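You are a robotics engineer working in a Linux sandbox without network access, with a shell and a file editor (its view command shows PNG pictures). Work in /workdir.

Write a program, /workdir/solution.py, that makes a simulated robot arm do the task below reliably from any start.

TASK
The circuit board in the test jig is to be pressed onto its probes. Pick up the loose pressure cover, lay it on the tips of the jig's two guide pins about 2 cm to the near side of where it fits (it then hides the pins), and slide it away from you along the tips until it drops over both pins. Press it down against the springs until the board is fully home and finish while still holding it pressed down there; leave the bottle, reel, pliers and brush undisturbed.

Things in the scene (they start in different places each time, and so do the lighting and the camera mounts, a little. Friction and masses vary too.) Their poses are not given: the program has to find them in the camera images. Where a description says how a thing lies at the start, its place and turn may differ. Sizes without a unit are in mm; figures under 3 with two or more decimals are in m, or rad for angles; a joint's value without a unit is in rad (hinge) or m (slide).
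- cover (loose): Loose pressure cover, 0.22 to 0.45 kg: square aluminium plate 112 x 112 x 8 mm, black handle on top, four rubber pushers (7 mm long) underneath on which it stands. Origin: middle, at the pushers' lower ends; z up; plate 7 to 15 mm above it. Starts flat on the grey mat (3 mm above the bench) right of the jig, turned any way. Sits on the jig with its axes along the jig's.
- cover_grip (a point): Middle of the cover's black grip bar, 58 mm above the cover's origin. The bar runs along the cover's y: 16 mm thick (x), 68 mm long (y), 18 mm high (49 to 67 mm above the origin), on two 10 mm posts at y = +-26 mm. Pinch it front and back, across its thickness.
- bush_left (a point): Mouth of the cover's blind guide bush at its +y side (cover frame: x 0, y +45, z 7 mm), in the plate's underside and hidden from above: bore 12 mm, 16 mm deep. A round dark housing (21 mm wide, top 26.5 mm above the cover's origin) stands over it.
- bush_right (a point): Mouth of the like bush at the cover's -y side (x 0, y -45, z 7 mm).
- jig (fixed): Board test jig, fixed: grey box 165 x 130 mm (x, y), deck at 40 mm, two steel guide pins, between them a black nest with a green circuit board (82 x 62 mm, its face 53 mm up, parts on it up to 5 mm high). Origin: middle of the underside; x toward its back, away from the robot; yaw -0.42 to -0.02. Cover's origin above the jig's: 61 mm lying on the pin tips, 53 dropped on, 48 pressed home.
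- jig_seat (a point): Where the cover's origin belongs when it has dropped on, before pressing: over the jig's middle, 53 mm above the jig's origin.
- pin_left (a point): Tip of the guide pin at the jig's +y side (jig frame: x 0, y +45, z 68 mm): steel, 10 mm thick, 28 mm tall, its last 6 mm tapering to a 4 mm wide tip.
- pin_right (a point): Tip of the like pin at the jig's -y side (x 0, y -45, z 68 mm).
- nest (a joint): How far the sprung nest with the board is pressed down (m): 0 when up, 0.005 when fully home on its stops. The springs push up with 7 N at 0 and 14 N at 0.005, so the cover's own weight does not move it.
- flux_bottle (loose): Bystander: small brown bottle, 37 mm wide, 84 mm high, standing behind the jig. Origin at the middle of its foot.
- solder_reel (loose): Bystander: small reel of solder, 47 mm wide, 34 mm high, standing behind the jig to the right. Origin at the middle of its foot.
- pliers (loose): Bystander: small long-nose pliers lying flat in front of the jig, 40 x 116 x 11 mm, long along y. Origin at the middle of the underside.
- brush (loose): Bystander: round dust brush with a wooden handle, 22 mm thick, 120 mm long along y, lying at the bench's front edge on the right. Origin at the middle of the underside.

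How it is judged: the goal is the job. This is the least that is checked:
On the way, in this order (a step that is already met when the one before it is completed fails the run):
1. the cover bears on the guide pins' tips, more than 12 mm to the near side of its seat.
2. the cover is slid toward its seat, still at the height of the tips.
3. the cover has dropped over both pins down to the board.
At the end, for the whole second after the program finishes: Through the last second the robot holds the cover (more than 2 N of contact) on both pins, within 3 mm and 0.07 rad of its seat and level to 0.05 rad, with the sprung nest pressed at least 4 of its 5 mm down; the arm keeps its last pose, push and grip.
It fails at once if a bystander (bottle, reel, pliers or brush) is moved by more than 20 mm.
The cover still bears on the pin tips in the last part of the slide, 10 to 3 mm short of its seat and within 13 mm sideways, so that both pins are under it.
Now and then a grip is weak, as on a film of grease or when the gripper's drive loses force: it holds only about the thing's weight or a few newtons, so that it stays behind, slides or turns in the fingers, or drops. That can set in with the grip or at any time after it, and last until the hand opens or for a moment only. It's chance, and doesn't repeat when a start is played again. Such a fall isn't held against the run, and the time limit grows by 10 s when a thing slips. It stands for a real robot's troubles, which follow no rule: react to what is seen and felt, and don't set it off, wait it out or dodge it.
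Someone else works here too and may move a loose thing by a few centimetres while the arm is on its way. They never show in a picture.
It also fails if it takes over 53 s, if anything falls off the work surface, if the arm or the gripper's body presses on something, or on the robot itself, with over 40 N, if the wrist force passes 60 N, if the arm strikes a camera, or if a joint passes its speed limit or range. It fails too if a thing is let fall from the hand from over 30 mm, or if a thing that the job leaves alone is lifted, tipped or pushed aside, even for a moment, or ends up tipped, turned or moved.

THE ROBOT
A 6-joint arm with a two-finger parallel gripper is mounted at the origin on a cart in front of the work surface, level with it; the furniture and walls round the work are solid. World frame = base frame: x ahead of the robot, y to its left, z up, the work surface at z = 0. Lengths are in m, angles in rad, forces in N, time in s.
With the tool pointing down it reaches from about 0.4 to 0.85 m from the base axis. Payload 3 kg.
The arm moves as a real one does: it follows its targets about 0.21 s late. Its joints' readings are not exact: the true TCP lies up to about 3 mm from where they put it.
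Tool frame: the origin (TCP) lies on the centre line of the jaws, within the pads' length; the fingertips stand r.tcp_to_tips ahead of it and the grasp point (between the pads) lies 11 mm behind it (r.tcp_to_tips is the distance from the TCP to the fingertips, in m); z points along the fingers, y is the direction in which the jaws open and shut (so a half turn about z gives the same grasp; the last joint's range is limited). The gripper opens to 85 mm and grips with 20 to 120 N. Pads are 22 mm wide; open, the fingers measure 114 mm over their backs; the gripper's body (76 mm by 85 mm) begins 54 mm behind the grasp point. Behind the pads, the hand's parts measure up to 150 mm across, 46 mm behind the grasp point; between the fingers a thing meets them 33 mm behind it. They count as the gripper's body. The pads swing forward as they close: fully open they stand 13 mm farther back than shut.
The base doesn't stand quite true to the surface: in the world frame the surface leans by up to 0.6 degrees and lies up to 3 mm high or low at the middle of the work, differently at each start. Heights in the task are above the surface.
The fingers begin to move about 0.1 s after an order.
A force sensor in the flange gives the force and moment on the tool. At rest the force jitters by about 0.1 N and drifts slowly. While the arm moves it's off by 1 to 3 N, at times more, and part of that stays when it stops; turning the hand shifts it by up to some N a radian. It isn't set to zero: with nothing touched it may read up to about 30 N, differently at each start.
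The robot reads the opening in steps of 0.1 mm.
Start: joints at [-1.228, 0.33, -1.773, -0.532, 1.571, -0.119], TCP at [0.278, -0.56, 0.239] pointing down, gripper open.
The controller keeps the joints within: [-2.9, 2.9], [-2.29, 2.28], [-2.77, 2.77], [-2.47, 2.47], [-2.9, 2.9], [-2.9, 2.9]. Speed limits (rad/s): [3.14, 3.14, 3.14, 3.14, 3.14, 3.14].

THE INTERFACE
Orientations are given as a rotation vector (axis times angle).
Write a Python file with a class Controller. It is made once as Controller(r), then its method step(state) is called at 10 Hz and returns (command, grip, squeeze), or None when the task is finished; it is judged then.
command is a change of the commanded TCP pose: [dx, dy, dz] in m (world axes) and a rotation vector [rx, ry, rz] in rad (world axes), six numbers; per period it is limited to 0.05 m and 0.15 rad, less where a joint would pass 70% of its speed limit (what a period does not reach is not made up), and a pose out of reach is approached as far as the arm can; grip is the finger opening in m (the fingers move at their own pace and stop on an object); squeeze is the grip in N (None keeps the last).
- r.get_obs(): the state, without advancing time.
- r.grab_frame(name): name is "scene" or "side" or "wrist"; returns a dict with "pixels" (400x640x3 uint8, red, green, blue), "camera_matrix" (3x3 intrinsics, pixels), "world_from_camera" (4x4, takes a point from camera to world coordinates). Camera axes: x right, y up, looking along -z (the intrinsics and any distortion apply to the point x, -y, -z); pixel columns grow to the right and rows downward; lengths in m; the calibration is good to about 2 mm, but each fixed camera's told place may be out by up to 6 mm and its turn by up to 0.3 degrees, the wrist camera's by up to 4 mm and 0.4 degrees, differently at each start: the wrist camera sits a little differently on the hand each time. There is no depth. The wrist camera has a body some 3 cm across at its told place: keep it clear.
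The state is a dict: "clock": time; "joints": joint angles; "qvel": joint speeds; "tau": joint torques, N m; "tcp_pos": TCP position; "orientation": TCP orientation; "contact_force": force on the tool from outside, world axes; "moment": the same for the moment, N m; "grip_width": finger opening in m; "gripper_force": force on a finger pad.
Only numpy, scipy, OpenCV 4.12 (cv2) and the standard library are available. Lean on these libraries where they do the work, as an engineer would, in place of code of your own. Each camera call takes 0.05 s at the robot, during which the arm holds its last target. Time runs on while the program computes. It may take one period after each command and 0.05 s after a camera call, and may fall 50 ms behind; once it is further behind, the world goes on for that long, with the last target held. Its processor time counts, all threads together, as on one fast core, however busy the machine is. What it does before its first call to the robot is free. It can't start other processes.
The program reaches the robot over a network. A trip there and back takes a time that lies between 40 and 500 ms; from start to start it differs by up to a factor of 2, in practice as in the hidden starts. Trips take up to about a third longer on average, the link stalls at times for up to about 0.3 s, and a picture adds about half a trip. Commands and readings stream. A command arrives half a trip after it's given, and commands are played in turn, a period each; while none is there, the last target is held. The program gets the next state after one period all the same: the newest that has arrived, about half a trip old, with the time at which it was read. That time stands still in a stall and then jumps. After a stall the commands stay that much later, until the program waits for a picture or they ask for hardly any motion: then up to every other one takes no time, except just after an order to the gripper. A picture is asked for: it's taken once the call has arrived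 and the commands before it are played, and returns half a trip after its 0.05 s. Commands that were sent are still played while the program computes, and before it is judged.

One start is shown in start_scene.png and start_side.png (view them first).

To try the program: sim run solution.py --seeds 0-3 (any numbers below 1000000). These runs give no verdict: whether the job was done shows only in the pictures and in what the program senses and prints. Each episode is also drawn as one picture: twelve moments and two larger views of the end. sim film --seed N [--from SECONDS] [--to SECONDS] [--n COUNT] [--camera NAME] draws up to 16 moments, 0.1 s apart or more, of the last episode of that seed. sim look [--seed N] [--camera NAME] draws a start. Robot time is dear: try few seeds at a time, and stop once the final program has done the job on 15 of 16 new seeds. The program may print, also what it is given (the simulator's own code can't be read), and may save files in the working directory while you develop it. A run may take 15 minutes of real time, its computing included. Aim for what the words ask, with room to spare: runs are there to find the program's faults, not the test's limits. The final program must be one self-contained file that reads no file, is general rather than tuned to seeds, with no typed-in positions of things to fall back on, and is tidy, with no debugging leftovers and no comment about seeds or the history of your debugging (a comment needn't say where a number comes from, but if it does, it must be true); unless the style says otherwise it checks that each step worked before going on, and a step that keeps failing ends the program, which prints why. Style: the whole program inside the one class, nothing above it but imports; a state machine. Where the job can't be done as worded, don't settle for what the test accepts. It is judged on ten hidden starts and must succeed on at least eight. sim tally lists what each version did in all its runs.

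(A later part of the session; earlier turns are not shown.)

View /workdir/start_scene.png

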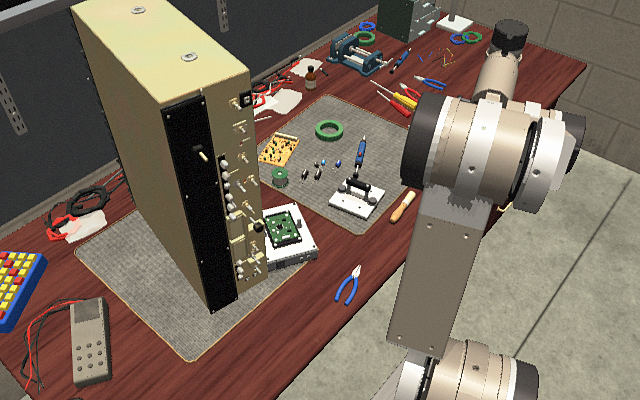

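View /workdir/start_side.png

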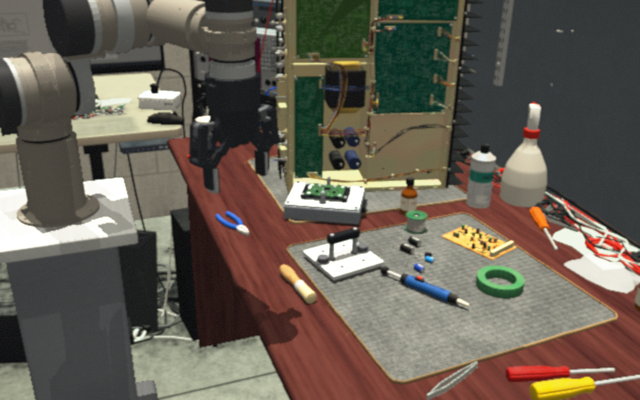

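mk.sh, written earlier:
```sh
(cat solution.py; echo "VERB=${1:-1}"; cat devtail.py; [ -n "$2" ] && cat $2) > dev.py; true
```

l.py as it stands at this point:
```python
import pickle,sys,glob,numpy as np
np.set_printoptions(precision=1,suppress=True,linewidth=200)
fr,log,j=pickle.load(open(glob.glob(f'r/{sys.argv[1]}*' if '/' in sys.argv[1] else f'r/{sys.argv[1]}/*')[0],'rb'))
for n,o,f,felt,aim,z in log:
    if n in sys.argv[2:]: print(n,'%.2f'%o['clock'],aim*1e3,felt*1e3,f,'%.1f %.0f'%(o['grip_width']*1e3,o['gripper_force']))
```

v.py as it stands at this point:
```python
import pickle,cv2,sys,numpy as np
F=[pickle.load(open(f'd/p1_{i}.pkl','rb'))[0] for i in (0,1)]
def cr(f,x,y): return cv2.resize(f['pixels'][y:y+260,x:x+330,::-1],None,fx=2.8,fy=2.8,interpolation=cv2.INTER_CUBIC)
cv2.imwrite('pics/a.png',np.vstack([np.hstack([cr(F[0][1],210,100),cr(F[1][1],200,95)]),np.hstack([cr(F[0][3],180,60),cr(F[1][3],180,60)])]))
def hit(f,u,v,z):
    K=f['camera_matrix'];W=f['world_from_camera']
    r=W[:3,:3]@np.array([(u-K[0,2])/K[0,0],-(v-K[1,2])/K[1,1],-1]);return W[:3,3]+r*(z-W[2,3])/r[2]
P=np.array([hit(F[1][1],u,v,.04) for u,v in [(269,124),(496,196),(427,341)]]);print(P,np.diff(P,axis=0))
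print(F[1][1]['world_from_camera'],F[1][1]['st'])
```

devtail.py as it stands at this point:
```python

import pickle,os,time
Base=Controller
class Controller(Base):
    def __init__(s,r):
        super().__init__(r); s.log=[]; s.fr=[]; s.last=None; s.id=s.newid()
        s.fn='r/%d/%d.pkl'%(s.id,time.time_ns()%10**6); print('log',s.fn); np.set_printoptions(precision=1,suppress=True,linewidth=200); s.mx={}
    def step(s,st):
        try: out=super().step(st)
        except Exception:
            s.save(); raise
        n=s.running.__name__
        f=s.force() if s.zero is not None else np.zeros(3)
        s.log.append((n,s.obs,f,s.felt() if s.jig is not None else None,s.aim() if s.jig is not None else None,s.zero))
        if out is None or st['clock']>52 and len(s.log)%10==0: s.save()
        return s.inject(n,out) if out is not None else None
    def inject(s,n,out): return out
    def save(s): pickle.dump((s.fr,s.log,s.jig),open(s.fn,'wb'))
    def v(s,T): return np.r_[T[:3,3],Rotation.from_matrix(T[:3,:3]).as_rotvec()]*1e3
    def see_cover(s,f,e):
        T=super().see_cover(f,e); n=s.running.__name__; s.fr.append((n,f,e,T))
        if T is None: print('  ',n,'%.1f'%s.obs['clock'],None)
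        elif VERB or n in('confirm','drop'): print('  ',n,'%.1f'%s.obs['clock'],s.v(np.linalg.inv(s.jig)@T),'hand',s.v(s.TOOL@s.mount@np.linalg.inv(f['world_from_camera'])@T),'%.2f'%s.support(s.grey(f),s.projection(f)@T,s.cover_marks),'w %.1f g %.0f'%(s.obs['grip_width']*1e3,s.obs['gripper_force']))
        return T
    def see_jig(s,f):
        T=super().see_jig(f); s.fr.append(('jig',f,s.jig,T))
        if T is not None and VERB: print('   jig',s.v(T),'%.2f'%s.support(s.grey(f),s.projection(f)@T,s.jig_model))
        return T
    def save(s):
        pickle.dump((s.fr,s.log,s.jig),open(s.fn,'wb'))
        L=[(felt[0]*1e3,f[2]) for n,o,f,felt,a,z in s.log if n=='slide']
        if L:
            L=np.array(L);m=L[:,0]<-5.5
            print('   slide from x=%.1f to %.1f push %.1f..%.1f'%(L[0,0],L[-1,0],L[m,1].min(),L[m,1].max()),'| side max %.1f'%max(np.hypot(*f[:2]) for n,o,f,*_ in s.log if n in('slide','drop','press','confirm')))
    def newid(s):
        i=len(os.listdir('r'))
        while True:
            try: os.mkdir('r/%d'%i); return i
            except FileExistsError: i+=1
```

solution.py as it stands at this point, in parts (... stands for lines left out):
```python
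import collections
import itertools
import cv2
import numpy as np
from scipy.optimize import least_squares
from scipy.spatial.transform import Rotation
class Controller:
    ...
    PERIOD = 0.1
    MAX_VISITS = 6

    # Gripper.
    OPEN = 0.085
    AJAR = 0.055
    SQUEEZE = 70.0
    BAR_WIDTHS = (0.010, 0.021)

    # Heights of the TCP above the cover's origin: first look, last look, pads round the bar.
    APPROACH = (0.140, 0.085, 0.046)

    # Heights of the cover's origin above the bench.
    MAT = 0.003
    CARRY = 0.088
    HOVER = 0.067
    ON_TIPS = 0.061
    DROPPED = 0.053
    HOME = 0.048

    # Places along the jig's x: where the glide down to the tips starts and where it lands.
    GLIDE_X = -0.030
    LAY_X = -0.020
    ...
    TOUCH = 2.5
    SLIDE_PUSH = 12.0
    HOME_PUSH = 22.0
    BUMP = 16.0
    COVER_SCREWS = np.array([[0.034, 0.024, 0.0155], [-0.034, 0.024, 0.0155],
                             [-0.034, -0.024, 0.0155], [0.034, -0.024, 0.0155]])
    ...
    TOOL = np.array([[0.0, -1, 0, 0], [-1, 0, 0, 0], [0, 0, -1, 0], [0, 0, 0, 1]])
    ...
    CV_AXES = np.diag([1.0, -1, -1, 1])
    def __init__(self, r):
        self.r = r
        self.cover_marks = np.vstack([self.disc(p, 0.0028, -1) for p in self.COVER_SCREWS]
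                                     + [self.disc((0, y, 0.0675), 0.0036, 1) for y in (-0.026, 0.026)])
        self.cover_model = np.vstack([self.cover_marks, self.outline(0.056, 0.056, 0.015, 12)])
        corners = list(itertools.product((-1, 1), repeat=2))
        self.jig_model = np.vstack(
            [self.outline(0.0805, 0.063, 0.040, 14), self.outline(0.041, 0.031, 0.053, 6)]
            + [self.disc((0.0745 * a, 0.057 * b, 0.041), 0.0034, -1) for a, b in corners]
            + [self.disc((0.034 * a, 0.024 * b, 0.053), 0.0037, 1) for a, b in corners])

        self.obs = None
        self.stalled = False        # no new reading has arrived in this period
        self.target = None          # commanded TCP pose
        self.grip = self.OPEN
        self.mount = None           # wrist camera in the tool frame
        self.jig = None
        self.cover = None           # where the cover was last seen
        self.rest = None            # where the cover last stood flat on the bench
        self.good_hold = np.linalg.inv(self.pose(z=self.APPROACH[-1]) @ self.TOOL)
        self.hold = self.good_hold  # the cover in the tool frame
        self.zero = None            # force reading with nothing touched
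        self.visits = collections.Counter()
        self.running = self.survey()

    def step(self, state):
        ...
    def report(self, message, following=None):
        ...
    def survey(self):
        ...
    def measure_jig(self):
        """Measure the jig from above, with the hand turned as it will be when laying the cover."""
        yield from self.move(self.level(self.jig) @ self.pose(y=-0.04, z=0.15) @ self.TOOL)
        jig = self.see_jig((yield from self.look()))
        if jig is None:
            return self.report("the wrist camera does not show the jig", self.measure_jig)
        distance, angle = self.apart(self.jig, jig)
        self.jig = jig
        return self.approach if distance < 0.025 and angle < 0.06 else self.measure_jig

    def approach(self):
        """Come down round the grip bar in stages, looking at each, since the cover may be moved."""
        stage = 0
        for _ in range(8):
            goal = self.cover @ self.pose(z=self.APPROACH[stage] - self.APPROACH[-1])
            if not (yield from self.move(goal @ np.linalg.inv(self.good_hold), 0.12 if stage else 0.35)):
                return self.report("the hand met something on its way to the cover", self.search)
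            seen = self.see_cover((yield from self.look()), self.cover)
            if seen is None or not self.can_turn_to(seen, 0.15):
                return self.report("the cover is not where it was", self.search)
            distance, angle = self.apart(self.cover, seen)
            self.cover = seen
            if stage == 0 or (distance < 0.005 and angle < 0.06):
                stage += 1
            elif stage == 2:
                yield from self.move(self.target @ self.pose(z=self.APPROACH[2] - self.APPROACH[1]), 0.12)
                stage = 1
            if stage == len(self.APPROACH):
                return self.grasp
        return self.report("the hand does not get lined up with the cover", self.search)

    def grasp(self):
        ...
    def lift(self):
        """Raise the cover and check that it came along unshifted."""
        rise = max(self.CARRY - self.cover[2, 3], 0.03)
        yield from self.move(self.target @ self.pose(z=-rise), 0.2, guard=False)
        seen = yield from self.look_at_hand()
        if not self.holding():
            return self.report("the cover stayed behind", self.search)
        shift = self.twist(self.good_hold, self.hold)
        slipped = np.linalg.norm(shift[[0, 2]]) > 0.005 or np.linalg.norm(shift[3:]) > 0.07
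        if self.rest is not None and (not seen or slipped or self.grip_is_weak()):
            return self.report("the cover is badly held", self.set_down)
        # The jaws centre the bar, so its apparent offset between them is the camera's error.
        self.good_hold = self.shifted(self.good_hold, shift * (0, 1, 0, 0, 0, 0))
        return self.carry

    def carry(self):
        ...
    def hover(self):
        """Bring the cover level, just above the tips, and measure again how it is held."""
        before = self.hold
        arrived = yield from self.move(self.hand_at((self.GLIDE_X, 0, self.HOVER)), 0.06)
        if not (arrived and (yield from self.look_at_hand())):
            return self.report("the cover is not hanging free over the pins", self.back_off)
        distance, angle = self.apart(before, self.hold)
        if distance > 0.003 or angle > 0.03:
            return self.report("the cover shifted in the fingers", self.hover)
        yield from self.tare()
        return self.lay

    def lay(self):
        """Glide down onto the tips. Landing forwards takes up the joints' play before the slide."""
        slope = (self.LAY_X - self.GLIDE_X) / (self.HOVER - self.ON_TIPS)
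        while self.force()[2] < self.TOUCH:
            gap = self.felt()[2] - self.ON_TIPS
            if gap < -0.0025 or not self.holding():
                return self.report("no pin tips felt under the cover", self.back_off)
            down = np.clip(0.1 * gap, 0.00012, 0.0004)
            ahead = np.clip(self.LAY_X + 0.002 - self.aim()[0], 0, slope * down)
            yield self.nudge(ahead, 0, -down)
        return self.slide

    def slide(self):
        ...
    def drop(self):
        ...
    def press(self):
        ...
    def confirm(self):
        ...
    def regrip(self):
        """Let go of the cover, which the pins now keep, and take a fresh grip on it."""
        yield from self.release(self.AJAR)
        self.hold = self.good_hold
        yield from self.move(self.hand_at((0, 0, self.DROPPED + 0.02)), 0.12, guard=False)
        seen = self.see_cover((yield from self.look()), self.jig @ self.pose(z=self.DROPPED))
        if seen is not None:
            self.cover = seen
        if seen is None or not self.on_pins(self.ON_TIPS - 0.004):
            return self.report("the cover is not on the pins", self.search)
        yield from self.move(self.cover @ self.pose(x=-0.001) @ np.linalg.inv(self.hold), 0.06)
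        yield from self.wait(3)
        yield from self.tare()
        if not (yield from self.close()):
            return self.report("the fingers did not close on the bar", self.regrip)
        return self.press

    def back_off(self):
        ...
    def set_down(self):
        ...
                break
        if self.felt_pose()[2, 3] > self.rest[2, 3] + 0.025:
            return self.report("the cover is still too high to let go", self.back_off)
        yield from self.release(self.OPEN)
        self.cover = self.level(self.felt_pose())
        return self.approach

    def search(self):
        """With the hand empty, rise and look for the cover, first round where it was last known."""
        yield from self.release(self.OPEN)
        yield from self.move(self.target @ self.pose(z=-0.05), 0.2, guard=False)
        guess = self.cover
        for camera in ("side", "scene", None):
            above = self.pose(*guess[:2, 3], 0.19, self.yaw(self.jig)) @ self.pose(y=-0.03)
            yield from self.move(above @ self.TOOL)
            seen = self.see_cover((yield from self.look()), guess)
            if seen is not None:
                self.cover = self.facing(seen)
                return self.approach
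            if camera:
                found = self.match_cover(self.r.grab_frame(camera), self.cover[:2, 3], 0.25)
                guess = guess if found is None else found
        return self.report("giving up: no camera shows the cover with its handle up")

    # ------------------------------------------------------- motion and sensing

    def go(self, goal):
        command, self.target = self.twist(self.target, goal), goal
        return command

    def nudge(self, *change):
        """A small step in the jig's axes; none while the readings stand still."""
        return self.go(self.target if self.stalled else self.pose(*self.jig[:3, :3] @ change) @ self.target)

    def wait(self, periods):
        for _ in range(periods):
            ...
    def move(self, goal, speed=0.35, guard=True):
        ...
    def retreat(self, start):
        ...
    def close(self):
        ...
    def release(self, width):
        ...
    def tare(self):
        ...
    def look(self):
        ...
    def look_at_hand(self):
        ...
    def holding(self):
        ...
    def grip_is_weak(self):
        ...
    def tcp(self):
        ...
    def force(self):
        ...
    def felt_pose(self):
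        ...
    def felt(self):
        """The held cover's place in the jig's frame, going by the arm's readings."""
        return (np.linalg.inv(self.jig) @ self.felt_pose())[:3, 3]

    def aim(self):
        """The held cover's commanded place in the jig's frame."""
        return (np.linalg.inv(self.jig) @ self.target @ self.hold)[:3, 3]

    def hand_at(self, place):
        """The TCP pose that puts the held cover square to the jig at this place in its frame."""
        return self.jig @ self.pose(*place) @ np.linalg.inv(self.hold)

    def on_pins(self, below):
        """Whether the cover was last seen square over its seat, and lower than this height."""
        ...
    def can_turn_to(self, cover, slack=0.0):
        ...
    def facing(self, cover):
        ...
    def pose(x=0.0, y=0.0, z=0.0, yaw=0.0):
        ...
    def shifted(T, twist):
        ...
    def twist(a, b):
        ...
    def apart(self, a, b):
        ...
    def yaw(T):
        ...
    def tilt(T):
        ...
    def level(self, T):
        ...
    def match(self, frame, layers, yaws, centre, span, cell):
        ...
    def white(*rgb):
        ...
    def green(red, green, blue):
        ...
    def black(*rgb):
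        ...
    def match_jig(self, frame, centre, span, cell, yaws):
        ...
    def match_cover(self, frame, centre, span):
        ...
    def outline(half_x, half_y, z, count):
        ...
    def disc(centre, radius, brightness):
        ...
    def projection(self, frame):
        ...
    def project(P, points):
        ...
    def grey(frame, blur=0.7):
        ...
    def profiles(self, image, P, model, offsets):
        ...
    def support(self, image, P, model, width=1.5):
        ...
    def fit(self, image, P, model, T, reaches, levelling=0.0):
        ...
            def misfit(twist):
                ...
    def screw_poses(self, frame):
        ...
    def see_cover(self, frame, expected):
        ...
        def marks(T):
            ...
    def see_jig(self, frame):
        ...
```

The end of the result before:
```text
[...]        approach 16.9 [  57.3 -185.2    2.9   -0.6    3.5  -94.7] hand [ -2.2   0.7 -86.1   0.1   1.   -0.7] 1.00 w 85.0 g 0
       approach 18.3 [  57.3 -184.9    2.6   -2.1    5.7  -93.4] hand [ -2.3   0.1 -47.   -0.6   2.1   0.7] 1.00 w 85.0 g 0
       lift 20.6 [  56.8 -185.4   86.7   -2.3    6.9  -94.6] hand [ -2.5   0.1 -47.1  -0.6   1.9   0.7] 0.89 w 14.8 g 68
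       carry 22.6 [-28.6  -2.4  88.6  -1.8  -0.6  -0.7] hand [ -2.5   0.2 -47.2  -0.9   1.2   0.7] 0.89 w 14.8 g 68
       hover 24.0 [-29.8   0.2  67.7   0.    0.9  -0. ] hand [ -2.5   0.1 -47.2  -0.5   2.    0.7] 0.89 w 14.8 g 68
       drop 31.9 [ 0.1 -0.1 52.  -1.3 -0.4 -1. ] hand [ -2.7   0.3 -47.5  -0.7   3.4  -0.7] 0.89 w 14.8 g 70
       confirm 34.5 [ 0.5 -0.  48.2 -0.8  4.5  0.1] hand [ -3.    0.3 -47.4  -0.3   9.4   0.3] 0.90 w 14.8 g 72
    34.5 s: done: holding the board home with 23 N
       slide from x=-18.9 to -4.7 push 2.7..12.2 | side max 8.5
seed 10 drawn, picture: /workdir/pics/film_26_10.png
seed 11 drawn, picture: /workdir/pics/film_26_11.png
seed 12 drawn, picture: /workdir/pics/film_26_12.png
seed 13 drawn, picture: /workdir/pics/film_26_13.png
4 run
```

```bash
cd /workdir; cat > f.py <<'E'
import pickle,sys,glob,cv2,numpy as np
from solution import Controller
c=Controller(None);ims=[]
fr,log,j=pickle.load(open(glob.glob(f'r/{sys.argv[1]}/*')[0],'rb'))
for n,f,e,T in fr[int(sys.argv[2]):int(sys.argv[3])]:
    im=f['pixels'][...,::-1].copy()
    if T is not None:
        for u in c.project(c.projection(f)@T,(c.jig_model if n=='jig' else c.cover_model)[:,:3]): cv2.circle(im,tuple(np.round(u).astype(int).tolist()),1,(0,0,255),-1)
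    cv2.putText(im,n,(5,20),0,.7,(0,255,255),2);ims.append(im)
if len(ims)%2: ims.append(ims[0]*0)
cv2.imwrite('pics/a.png',np.vstack([np.hstack(ims[i:i+2]) for i in range(0,len(ims),2)]))
E
python3 f.py 10 9 14; sim film --seed 12 --from 12 --to 19.1 --n 12 --camera side
```

View /workdir/pics/a.png

View /workdir/pics/film_26_12.png

```text
picture: /workdir/pics/part_0_12.png
```

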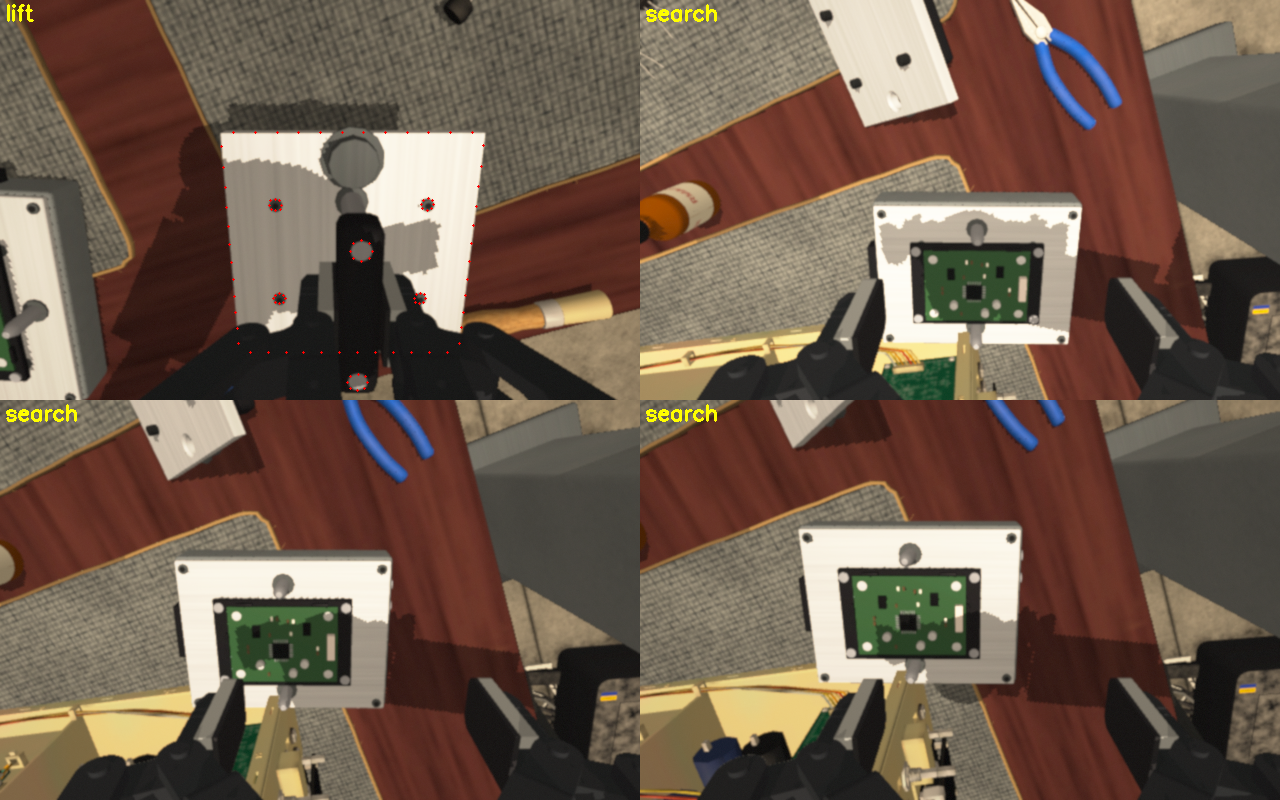

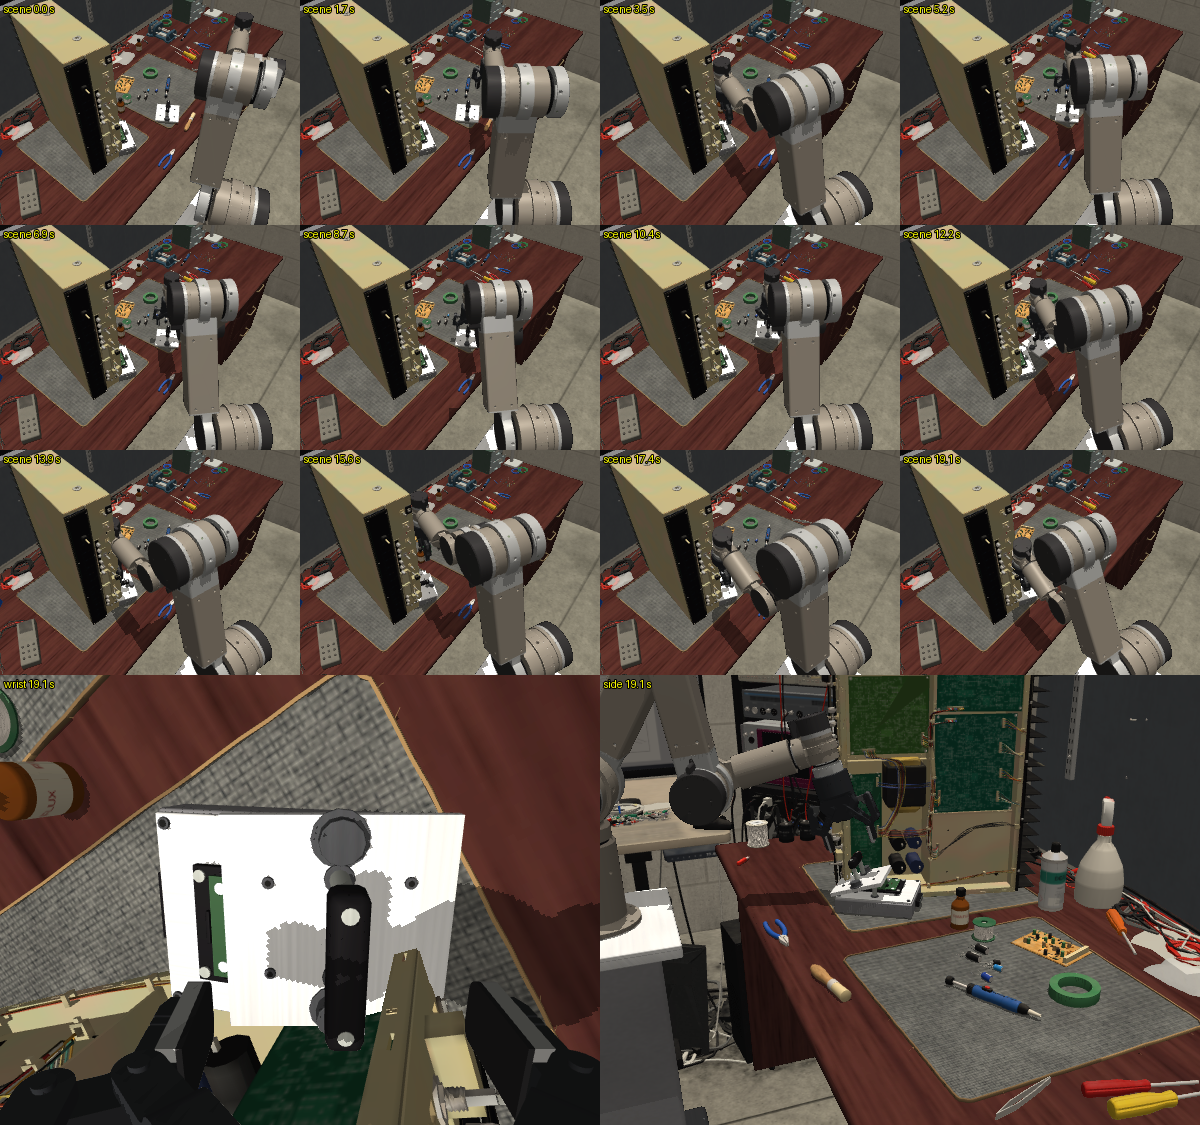

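```bash
cd /workdir; cat > v.py <<'E'
import pickle,glob,cv2,numpy as np
from solution import Controller
c=Controller(None);ims=[]
def plan(f,z):
    res=.0005;H=c.projection(f)@[[0,-res,.80],[-res,0,.08],[0,0,z],[0,0,1]]
    im=cv2.warpPerspective(f['pixels'],H,(640,800),flags=cv2.INTER_LINEAR|cv2.WARP_INVERSE_MAP)[...,::-1].copy()
    for x in np.arange(.45,.8,.05): cv2.line(im,(0,int((.8-x)/res)),(640,int((.8-x)/res)),(0,0,255));cv2.putText(im,'%.2f'%x,(0,int((.8-x)/res)),0,.5,(0,255,255))
    for y in np.arange(-.2,.06,.05): cv2.line(im,(int((.08-y)/res),0),(int((.08-y)/res),800),(0,0,255));cv2.putText(im,'%.2f'%y,(int((.08-y)/res),12),0,.5,(0,255,255))
    return im
for i in (5,6,11,7,10,1):
    fr,log,j=pickle.load(open(glob.glob(f'r/{i}/*')[0],'rb')) if glob.glob(f'r/{i}/*') else (None,)*3
    if fr: ims.append(plan(fr[0][1],.003));print(i,j[:3,3],c.yaw(j),fr[0][1]['world_from_camera'][:3,3])
ims+=[plan(pickle.load(open(f'd/p1_0.pkl','rb'))[0][0],.003)]
cv2.imwrite('pics/a.png',np.vstack([np.hstack(ims[:3]),np.hstack(ims[3:6])]))
E
python3 v.py
```

View /workdir/pics/a.png

```text
5 [ 0.57689616 -0.12902541  0.00325234] -0.4882474498083778 [ 0.53715103 -0.23818618  0.2859778 ]
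6 [ 0.44154755 -0.11889622 -0.00261368] -0.528104475257716 [ 0.39909218 -0.21787057  0.28652946]
7 [ 0.43238862 -0.12731901  0.00207889] -0.5453896342095583 [ 0.38403193 -0.23306718  0.28640167]
10 [ 0.48535605 -0.13197051 -0.00096241] -0.3652337572022174 [ 0.45066305 -0.23189234  0.28682433]
1 [ 0.5691636  -0.16190302 -0.00176345] -0.2568572857491508 [ 0.54190476 -0.29873256  0.28493083]
```

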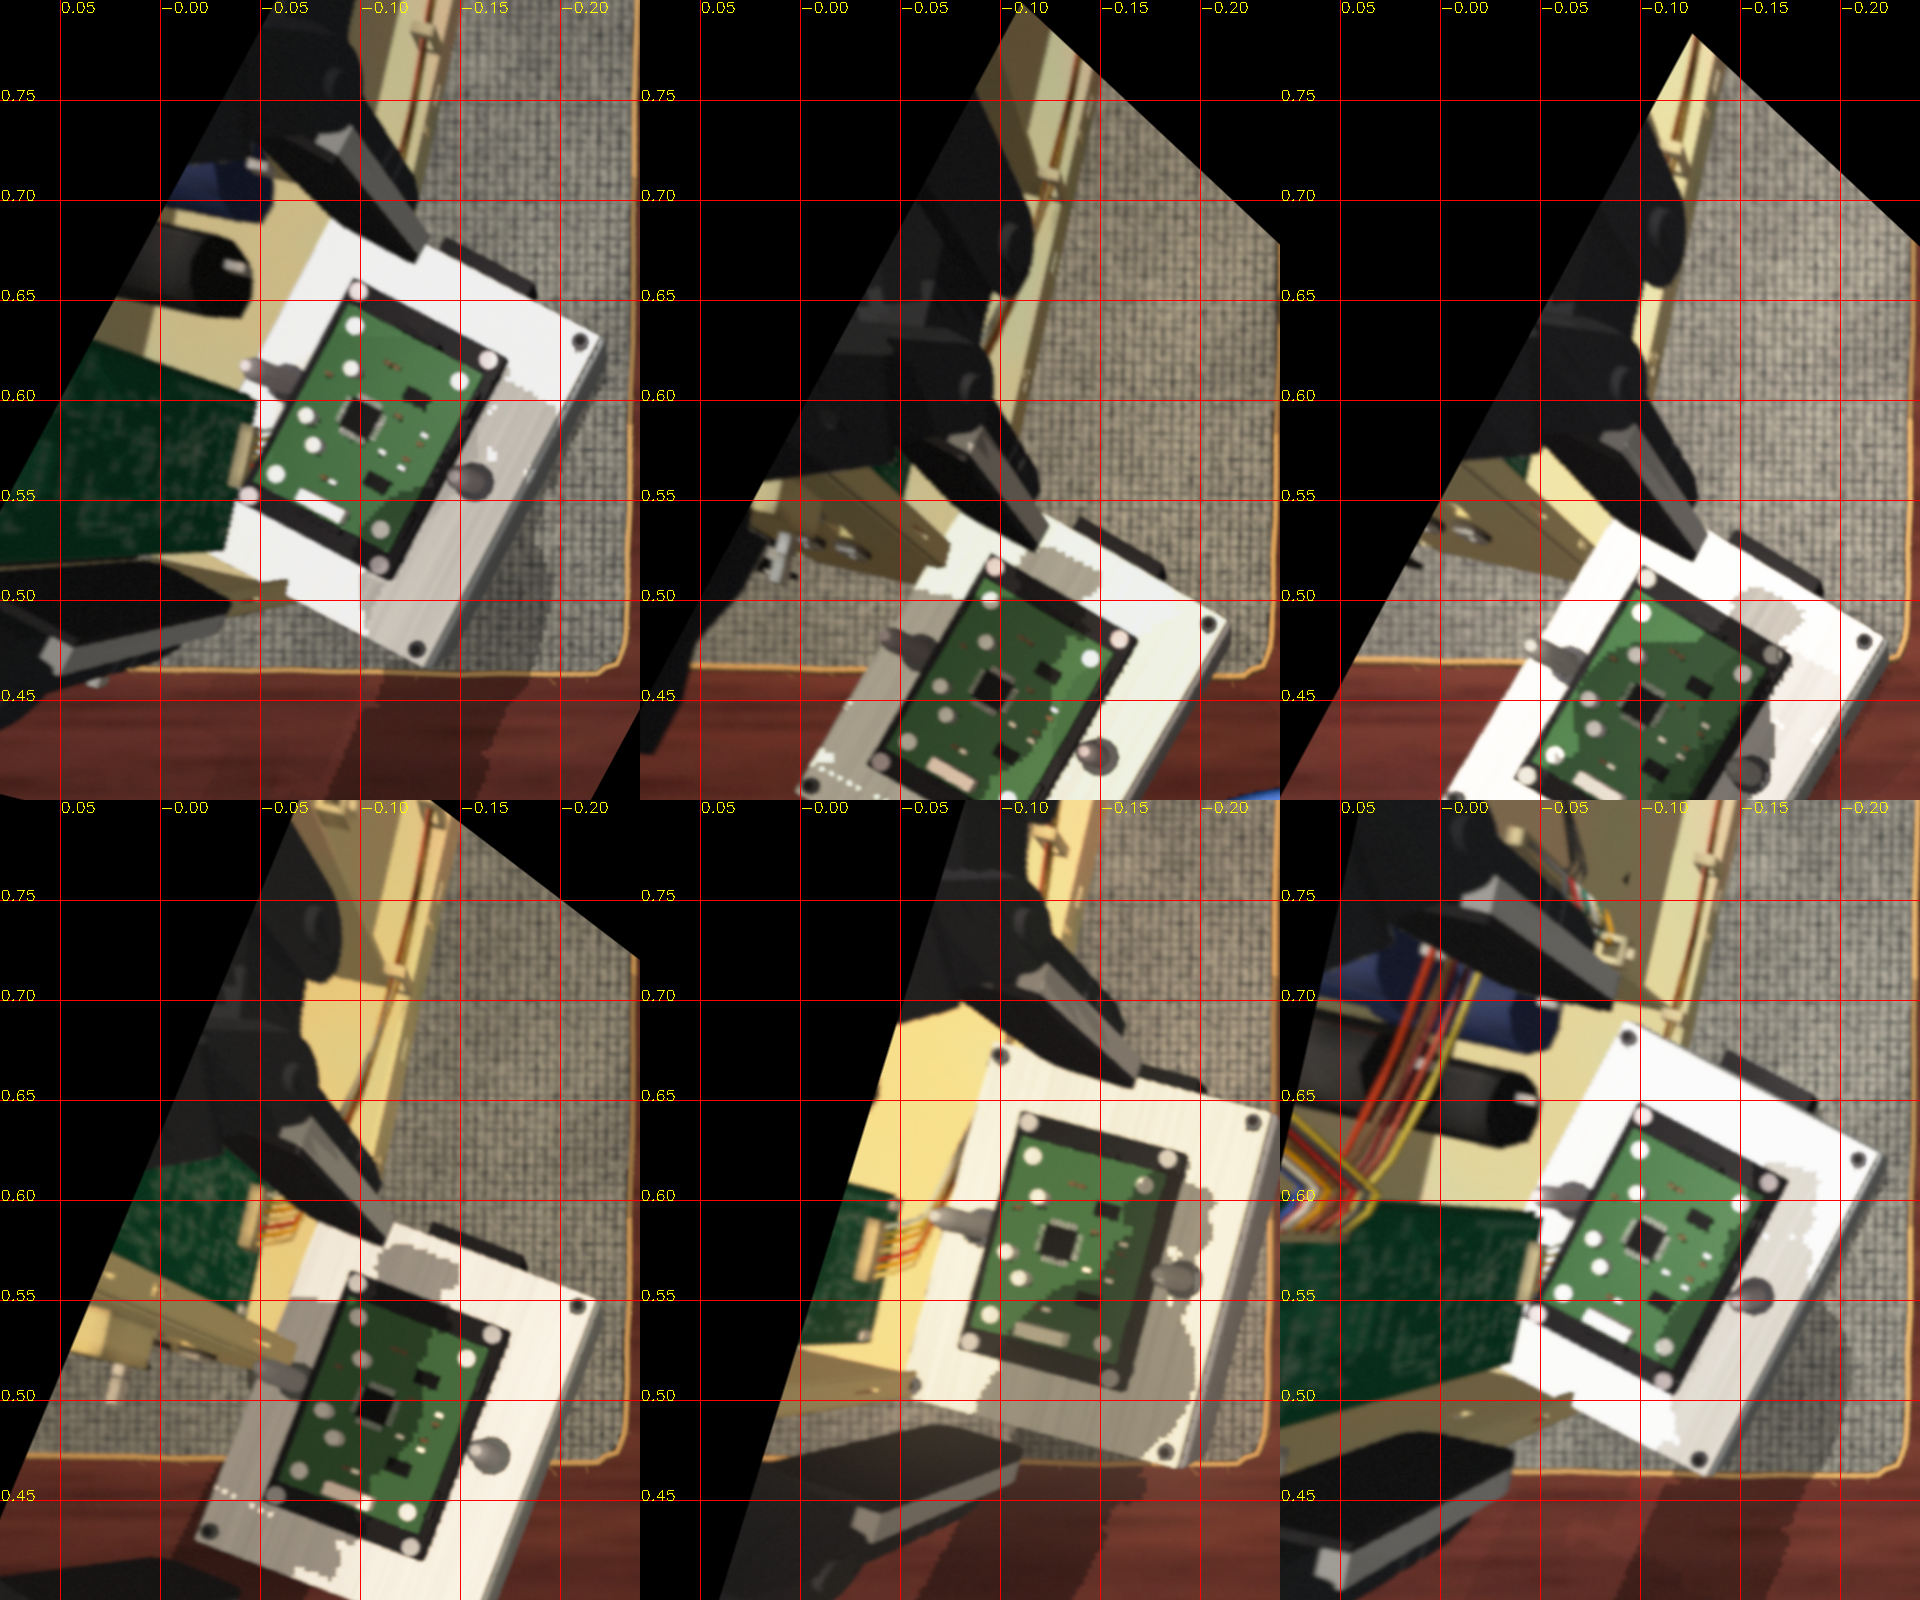

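```bash
cd /workdir; cat > inj2.py <<'E'
    def survey(s):
        s.target=s.tcp(); s.grip=.015
        for x in (.44,.47,.50,.53,.56):
            y=-.125
            yield from s.move(s.pose(x,-.15,.11,-.6)@s.TOOL,guard=False)
            yield from s.move(s.pose(x,y,.11,-.6)@s.TOOL,.05,guard=False)
            yield from s.wait(4); f0=s.obs['contact_force'];m0=s.obs['moment']
            while y<-.07 and np.linalg.norm(s.obs['contact_force']-f0)<4 and s.target[1,3]-s.obs['tcp_pos'][1]<.009:
                y+=.0012; yield s.go(s.pose(x,y,.11,-.6)@s.TOOL)
            print(x,s.obs['tcp_pos']*1e3,s.obs['contact_force']-f0,(s.obs['moment']-m0)*100)
            yield from s.move(s.pose(x,-.15,.11,-.6)@s.TOOL,guard=False)
E
sh mk.sh 1 inj2.py && sim run dev.py --seeds 0
```

```text
seed 0: ran (32.21 s)
  peaks (forces smoothed over 0.04 s; joint_speed as a share of its limit): {'wrist_N': 28.48, 'joint_speed': 0.39}
  printed:
    log r/13/524091.pkl
    0.44 [439.9 -79.7 110.5] [-4.  -5.   0.6] [-30.1  27.2  -7.3]
    0.47 [470.1 -98.1 110.6] [  0.  -15.2  -2.2] [-103.6    0.9  -15.8]
    0.5 [500.1 -97.9 110.6] [-0.7 -8.  -0.7] [-51.5   5.4  -4.5]
    0.53 [530.1 -92.1 110.6] [ 1.6 -4.4 -0.5] [-29.8 -12.7   6.2]
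    0.56 [560.  -75.4 110.6] [-0.  -0.3  0.2] [-1.1 -0.4  0.1]
seed 0 drawn, picture: /workdir/pics/film_27_0.png
1 run
```

```bash
cd /workdir; python3 - <<'E'
s=open('solution.py').read()
def rep(a,b):
    global s
    assert s.count(a)==1,a
    s=s.replace(a,b)
rep('''    # Heights of the TCP above the cover's origin: first look, last look, pads round the bar.
    APPROACH = (0.140, 0.085, 0.046)
''','''    # The grasp: the pads' middle is on the bar, and the hand leans to the right about the jaws'
    # axis, which keeps its body clear of the tall instrument on the jig's left.
    BAR = 0.058
    PAD_TO_TCP = 0.012
    LEAN = 0.25
    STAND_OFFS = (0.095, 0.040, 0.0)
''')
rep("CARRY = 0.088","CARRY = 0.080")
rep("np.linalg.inv(self.pose(z=self.APPROACH[-1]) @ self.TOOL)","np.linalg.inv(self.hand_over(self.pose(z=self.BAR), -self.PAD_TO_TCP))")
rep("self.move(self.level(self.jig) @ self.pose(y=-0.04, z=0.15) @ self.TOOL)","self.move(self.hand_over(self.level(self.jig) @ self.pose(y=-0.03, z=0.04), 0.11))")
rep('''            goal = self.cover @ self.pose(z=self.APPROACH[stage] - self.APPROACH[-1])
            if not (yield from self.move(goal @ np.linalg.inv(self.good_hold), 0.12 if stage else 0.35)):
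''','''            goal = self.cover @ np.linalg.inv(self.good_hold) @ self.pose(z=-self.STAND_OFFS[stage])
            if not (yield from self.move(goal, 0.12 if stage else 0.35)):
''')
rep("self.pose(z=self.APPROACH[2] - self.APPROACH[1])","self.pose(z=-self.STAND_OFFS[1])")
rep("len(self.APPROACH)","len(self.STAND_OFFS)")
rep("self.move(self.target @ self.pose(z=-rise), 0.2, guard=False)","self.move(self.pose(*rise * self.cover[:3, 2]) @ self.target, 0.2, guard=False)")
rep('''        before = self.hold
        arrived = yield from self.move(self.hand_at((self.GLIDE_X, 0, self.HOVER)), 0.06)
        if not (arrived and (yield from self.look_at_hand())):
            return self.report("the cover is not hanging free over the pins", self.back_off)
        distance, angle = self.apart(before, self.hold)
        if distance > 0.003 or angle > 0.03:
''','''        place = (self.GLIDE_X, 0, np.clip(self.felt()[2], self.ON_TIPS, self.HOVER))
        arrived = yield from self.move(self.hand_at(place), 0.06)
        if not (arrived and (yield from self.look_at_hand())):
            return self.report("the cover did not get down to the pins", self.back_off)
        if abs(self.aim()[1]) > 0.003 or self.apart(self.target, self.hand_at(place))[1] > 0.025:
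''')
rep('''            if gap < -0.0025 or not self.holding():
                return self.report("no pin tips felt under the cover", self.back_off)
''','''            if gap < -0.0025 or not self.holding():
                if (yield from self.look_at_hand()) and abs(self.felt()[2] - self.ON_TIPS) < 0.0015:
                    return self.report("the cover is on the tips, but loose in the fingers", self.slide)
                return self.report("no pin tips felt under the cover", self.back_off)
''')
rep("yield self.nudge(ahead, 0, -down)","yield self.nudge(ahead, -0.2 * self.aim()[1], -down)")
a=s.index("    def search(self):");b=s.index("    # ------------------------------------------------------- motion")
s=s[:a]+'''    def search(self):
        """With the hand empty, look for the cover: from here, from above where it was last known,
        and from above where each fixed camera puts it."""
        yield from self.release(self.OPEN)
        rise = max(0.16 - self.target[2, 3], 0.01) / abs(self.target[2, 2])
        yield from self.move(self.target @ self.pose(z=-rise), 0.2, guard=False)
        guess = self.cover
        for hint in ("here", "last known", "side", "scene"):
            if hint in ("side", "scene"):
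                guess = self.match_cover(self.r.grab_frame(hint), self.cover[:2, 3], 0.25)
            if guess is None:
                continue
            if hint != "here":
                place = self.pose(*guess[:2, 3], 0.03, self.yaw(self.jig)) @ self.pose(y=-0.04)
                yield from self.move(self.hand_over(place, 0.16))
            seen = self.see_cover((yield from self.look()), guess)
            if seen is not None:
                self.cover = guess = self.facing(seen)
                # Nearly half a turn might be made the wrong way round for the last joint.
                if self.apart(self.target @ self.good_hold, self.cover)[1] < 2.6:
                    return self.approach
        return self.report("giving up: no camera shows the cover with its handle up")

'''+s[b:]
rep('''        self.cover = seen
        if self.holding():
            self.hold = np.linalg.inv(hand) @ seen
        return self.holding()
''','''        self.cover, hold = seen, np.linalg.inv(hand) @ seen
        bar = (hold @ self.pose(z=self.BAR))[:3, 3]
        if not (self.holding() and np.all(np.abs(bar) < (0.045, 0.008, 0.040))):
            return False
        self.hold = hold
        return True
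''')
rep('''    def hand_at(self, place):''','''    def hand_over(self, place, distance):
        """The leaning TCP pose that points at this pose's origin from a distance."""
        return place @ self.shifted(np.eye(4), (0, 0, 0, self.LEAN, 0, 0)) @ self.pose(z=distance) @ self.TOOL

    def hand_at(self, place):''')
open('solution.py','w').write(s)
d=open('devtail.py').read()
d=d.replace("s.v(s.TOOL@s.mount@np.linalg.inv(f['world_from_camera'])@T)","s.v(np.linalg.inv(s.good_hold)@s.mount@np.linalg.inv(f['world_from_camera'])@T)")
open('devtail.py','w').write(d)
E
sh mk.sh 1 && sim run dev.py --seeds 5-6 | grep -v drawn; python3 f.py 14 0 12
```

View /workdir/pics/a.png

```text
seed 5: ran (33.54 s, 0.08 s of it while the program computed)
  peaks (forces smoothed over 0.04 s; joint_speed as a share of its limit): {'wrist_N': 31.35, 'joint_speed': 0.4}
  printed:
    log r/15/266326.pkl
       jig [ 441.5 -118.2   -3.1    8.1    4.7 -527.4] 0.86
       approach 6.2 [ 190.8 -256.6    2.9    1.3    7.8 1741.7] hand [  5.1  18.8 -98.5  13.2  -2.9  37.1] 1.00 w 85.0 g 0
       approach 7.8 [ 190.7 -256.3    2.7    1.6    9.1 1742.1] hand [  0.8  10.2 -39.7   2.4   0.3   0.7] 1.00 w 85.0 g 0
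       approach 9.1 [ 190.7 -256.1    2.4   -2.4    7.9 1743.5] hand [-0.3  0.6 -1.4 -1.7  2.1  0.4] 1.00 w 85.0 g 0
       lift 11.5 [ 191.3 -258.4   84.7   -5.9    2.8 1738.8] hand [-1.5 -0.5 -1.4 -8.7  0.4 -2.7] 0.94 w 15.2 g 52
       carry 14.5 [-28.9  -1.1  81.8  -6.7  -0.5   2.4] hand [ -0.   -0.9  -1.5 -14.    2.2  -1.3] 0.95 w 15.2 g 52
       hover 15.7 [-30.1   0.6  67.6  -1.   -1.3   0.6] hand [ -0.   -0.9  -1.5 -13.7   0.5  -2. ] 0.94 w 15.2 g 52
       drop 23.0 [-0.1 -0.3 53.1 -3.3  2.9 -0.3] hand [ -0.3  -0.8  -1.3 -15.6   7.   -1.5] 0.92 w 15.2 g 54
    25.8 s: the fingers slip on the bar
       regrip 27.7 [-0.  -0.3 52.9  0.6  3.   0.2] hand [  0.3  -0.1 -20.1   1.4   2.1   0.2] 1.00 w 55.0 g 0
       confirm 32.2 [ 0.4 -0.1 47.6 -1.2  4.3 -1.9] hand [-0.3  0.2 -0.8 -0.2  5.3 -1.9] 0.94 w 15.0 g 73
    32.2 s: done: holding the board home with 28 N
       slide from x=-18.5 to -5.3 push 2.8..10.4 | side max 15.8
seed 6: ran (25.68 s)
  peaks (forces smoothed over 0.04 s; joint_speed as a share of its limit): {'wrist_N': 23.21, 'joint_speed': 0.34}
  printed:
    log r/14/989133.pkl
       jig [ 576.5 -129.5    3.1   -1.6    5.5 -488.7] 0.79
       approach 5.3 [   62.8  -284.2     3.     -0.4    -0.7 -1144.5] hand [  1.   16.2 -89.   -5.4  -2.4 -65.5] 1.00 w 85.0 g 0
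       approach 6.7 [   62.8  -283.9     2.7    -2.3    -0.5 -1143.9] hand [ -0.5  10.  -39.8  -0.6  -0.9   0.3] 1.00 w 85.0 g 0
       approach 8.1 [   62.8  -283.5     2.4    -1.6    -1.7 -1144.7] hand [-0.5  0.  -1.1  2.3 -0.5 -1. ] 1.00 w 85.0 g 0
       lift 10.3 [   62.5  -282.3    76.     -2.2    -2.2 -1142.9] hand [-1.6  0.  -1.   2.1 -1.   0.9] 1.00 w 14.8 g 68
       carry 12.7 [-30.6  -0.7  79.6  -3.3   0.9  -1.7] hand [-0.   0.  -1.2  0.4 -2.   0.8] 1.00 w 14.8 g 68
       hover 13.8 [-29.4   0.3  68.1  -1.6  -0.6   1.4] hand [-0.   0.  -1.2 -0.  -1.8  1.2] 1.00 w 14.8 g 68
       drop 21.6 [ 0.3 -0.3 53.  -2.6  0.8  1.3] hand [-0.2  0.1 -1.3 -0.9  1.3  1.4] 1.00 w 14.8 g 69
       confirm 24.4 [-0.2 -0.2 47.9 -0.6  5.1  1.4] hand [-0.5  0.1 -1.2  1.   5.7  1.5] 1.00 w 14.8 g 72
    24.4 s: done: holding the board home with 25 N
       slide from x=-18.2 to -4.6 push 3.9..12.0 | side max 9.8
2 run
```

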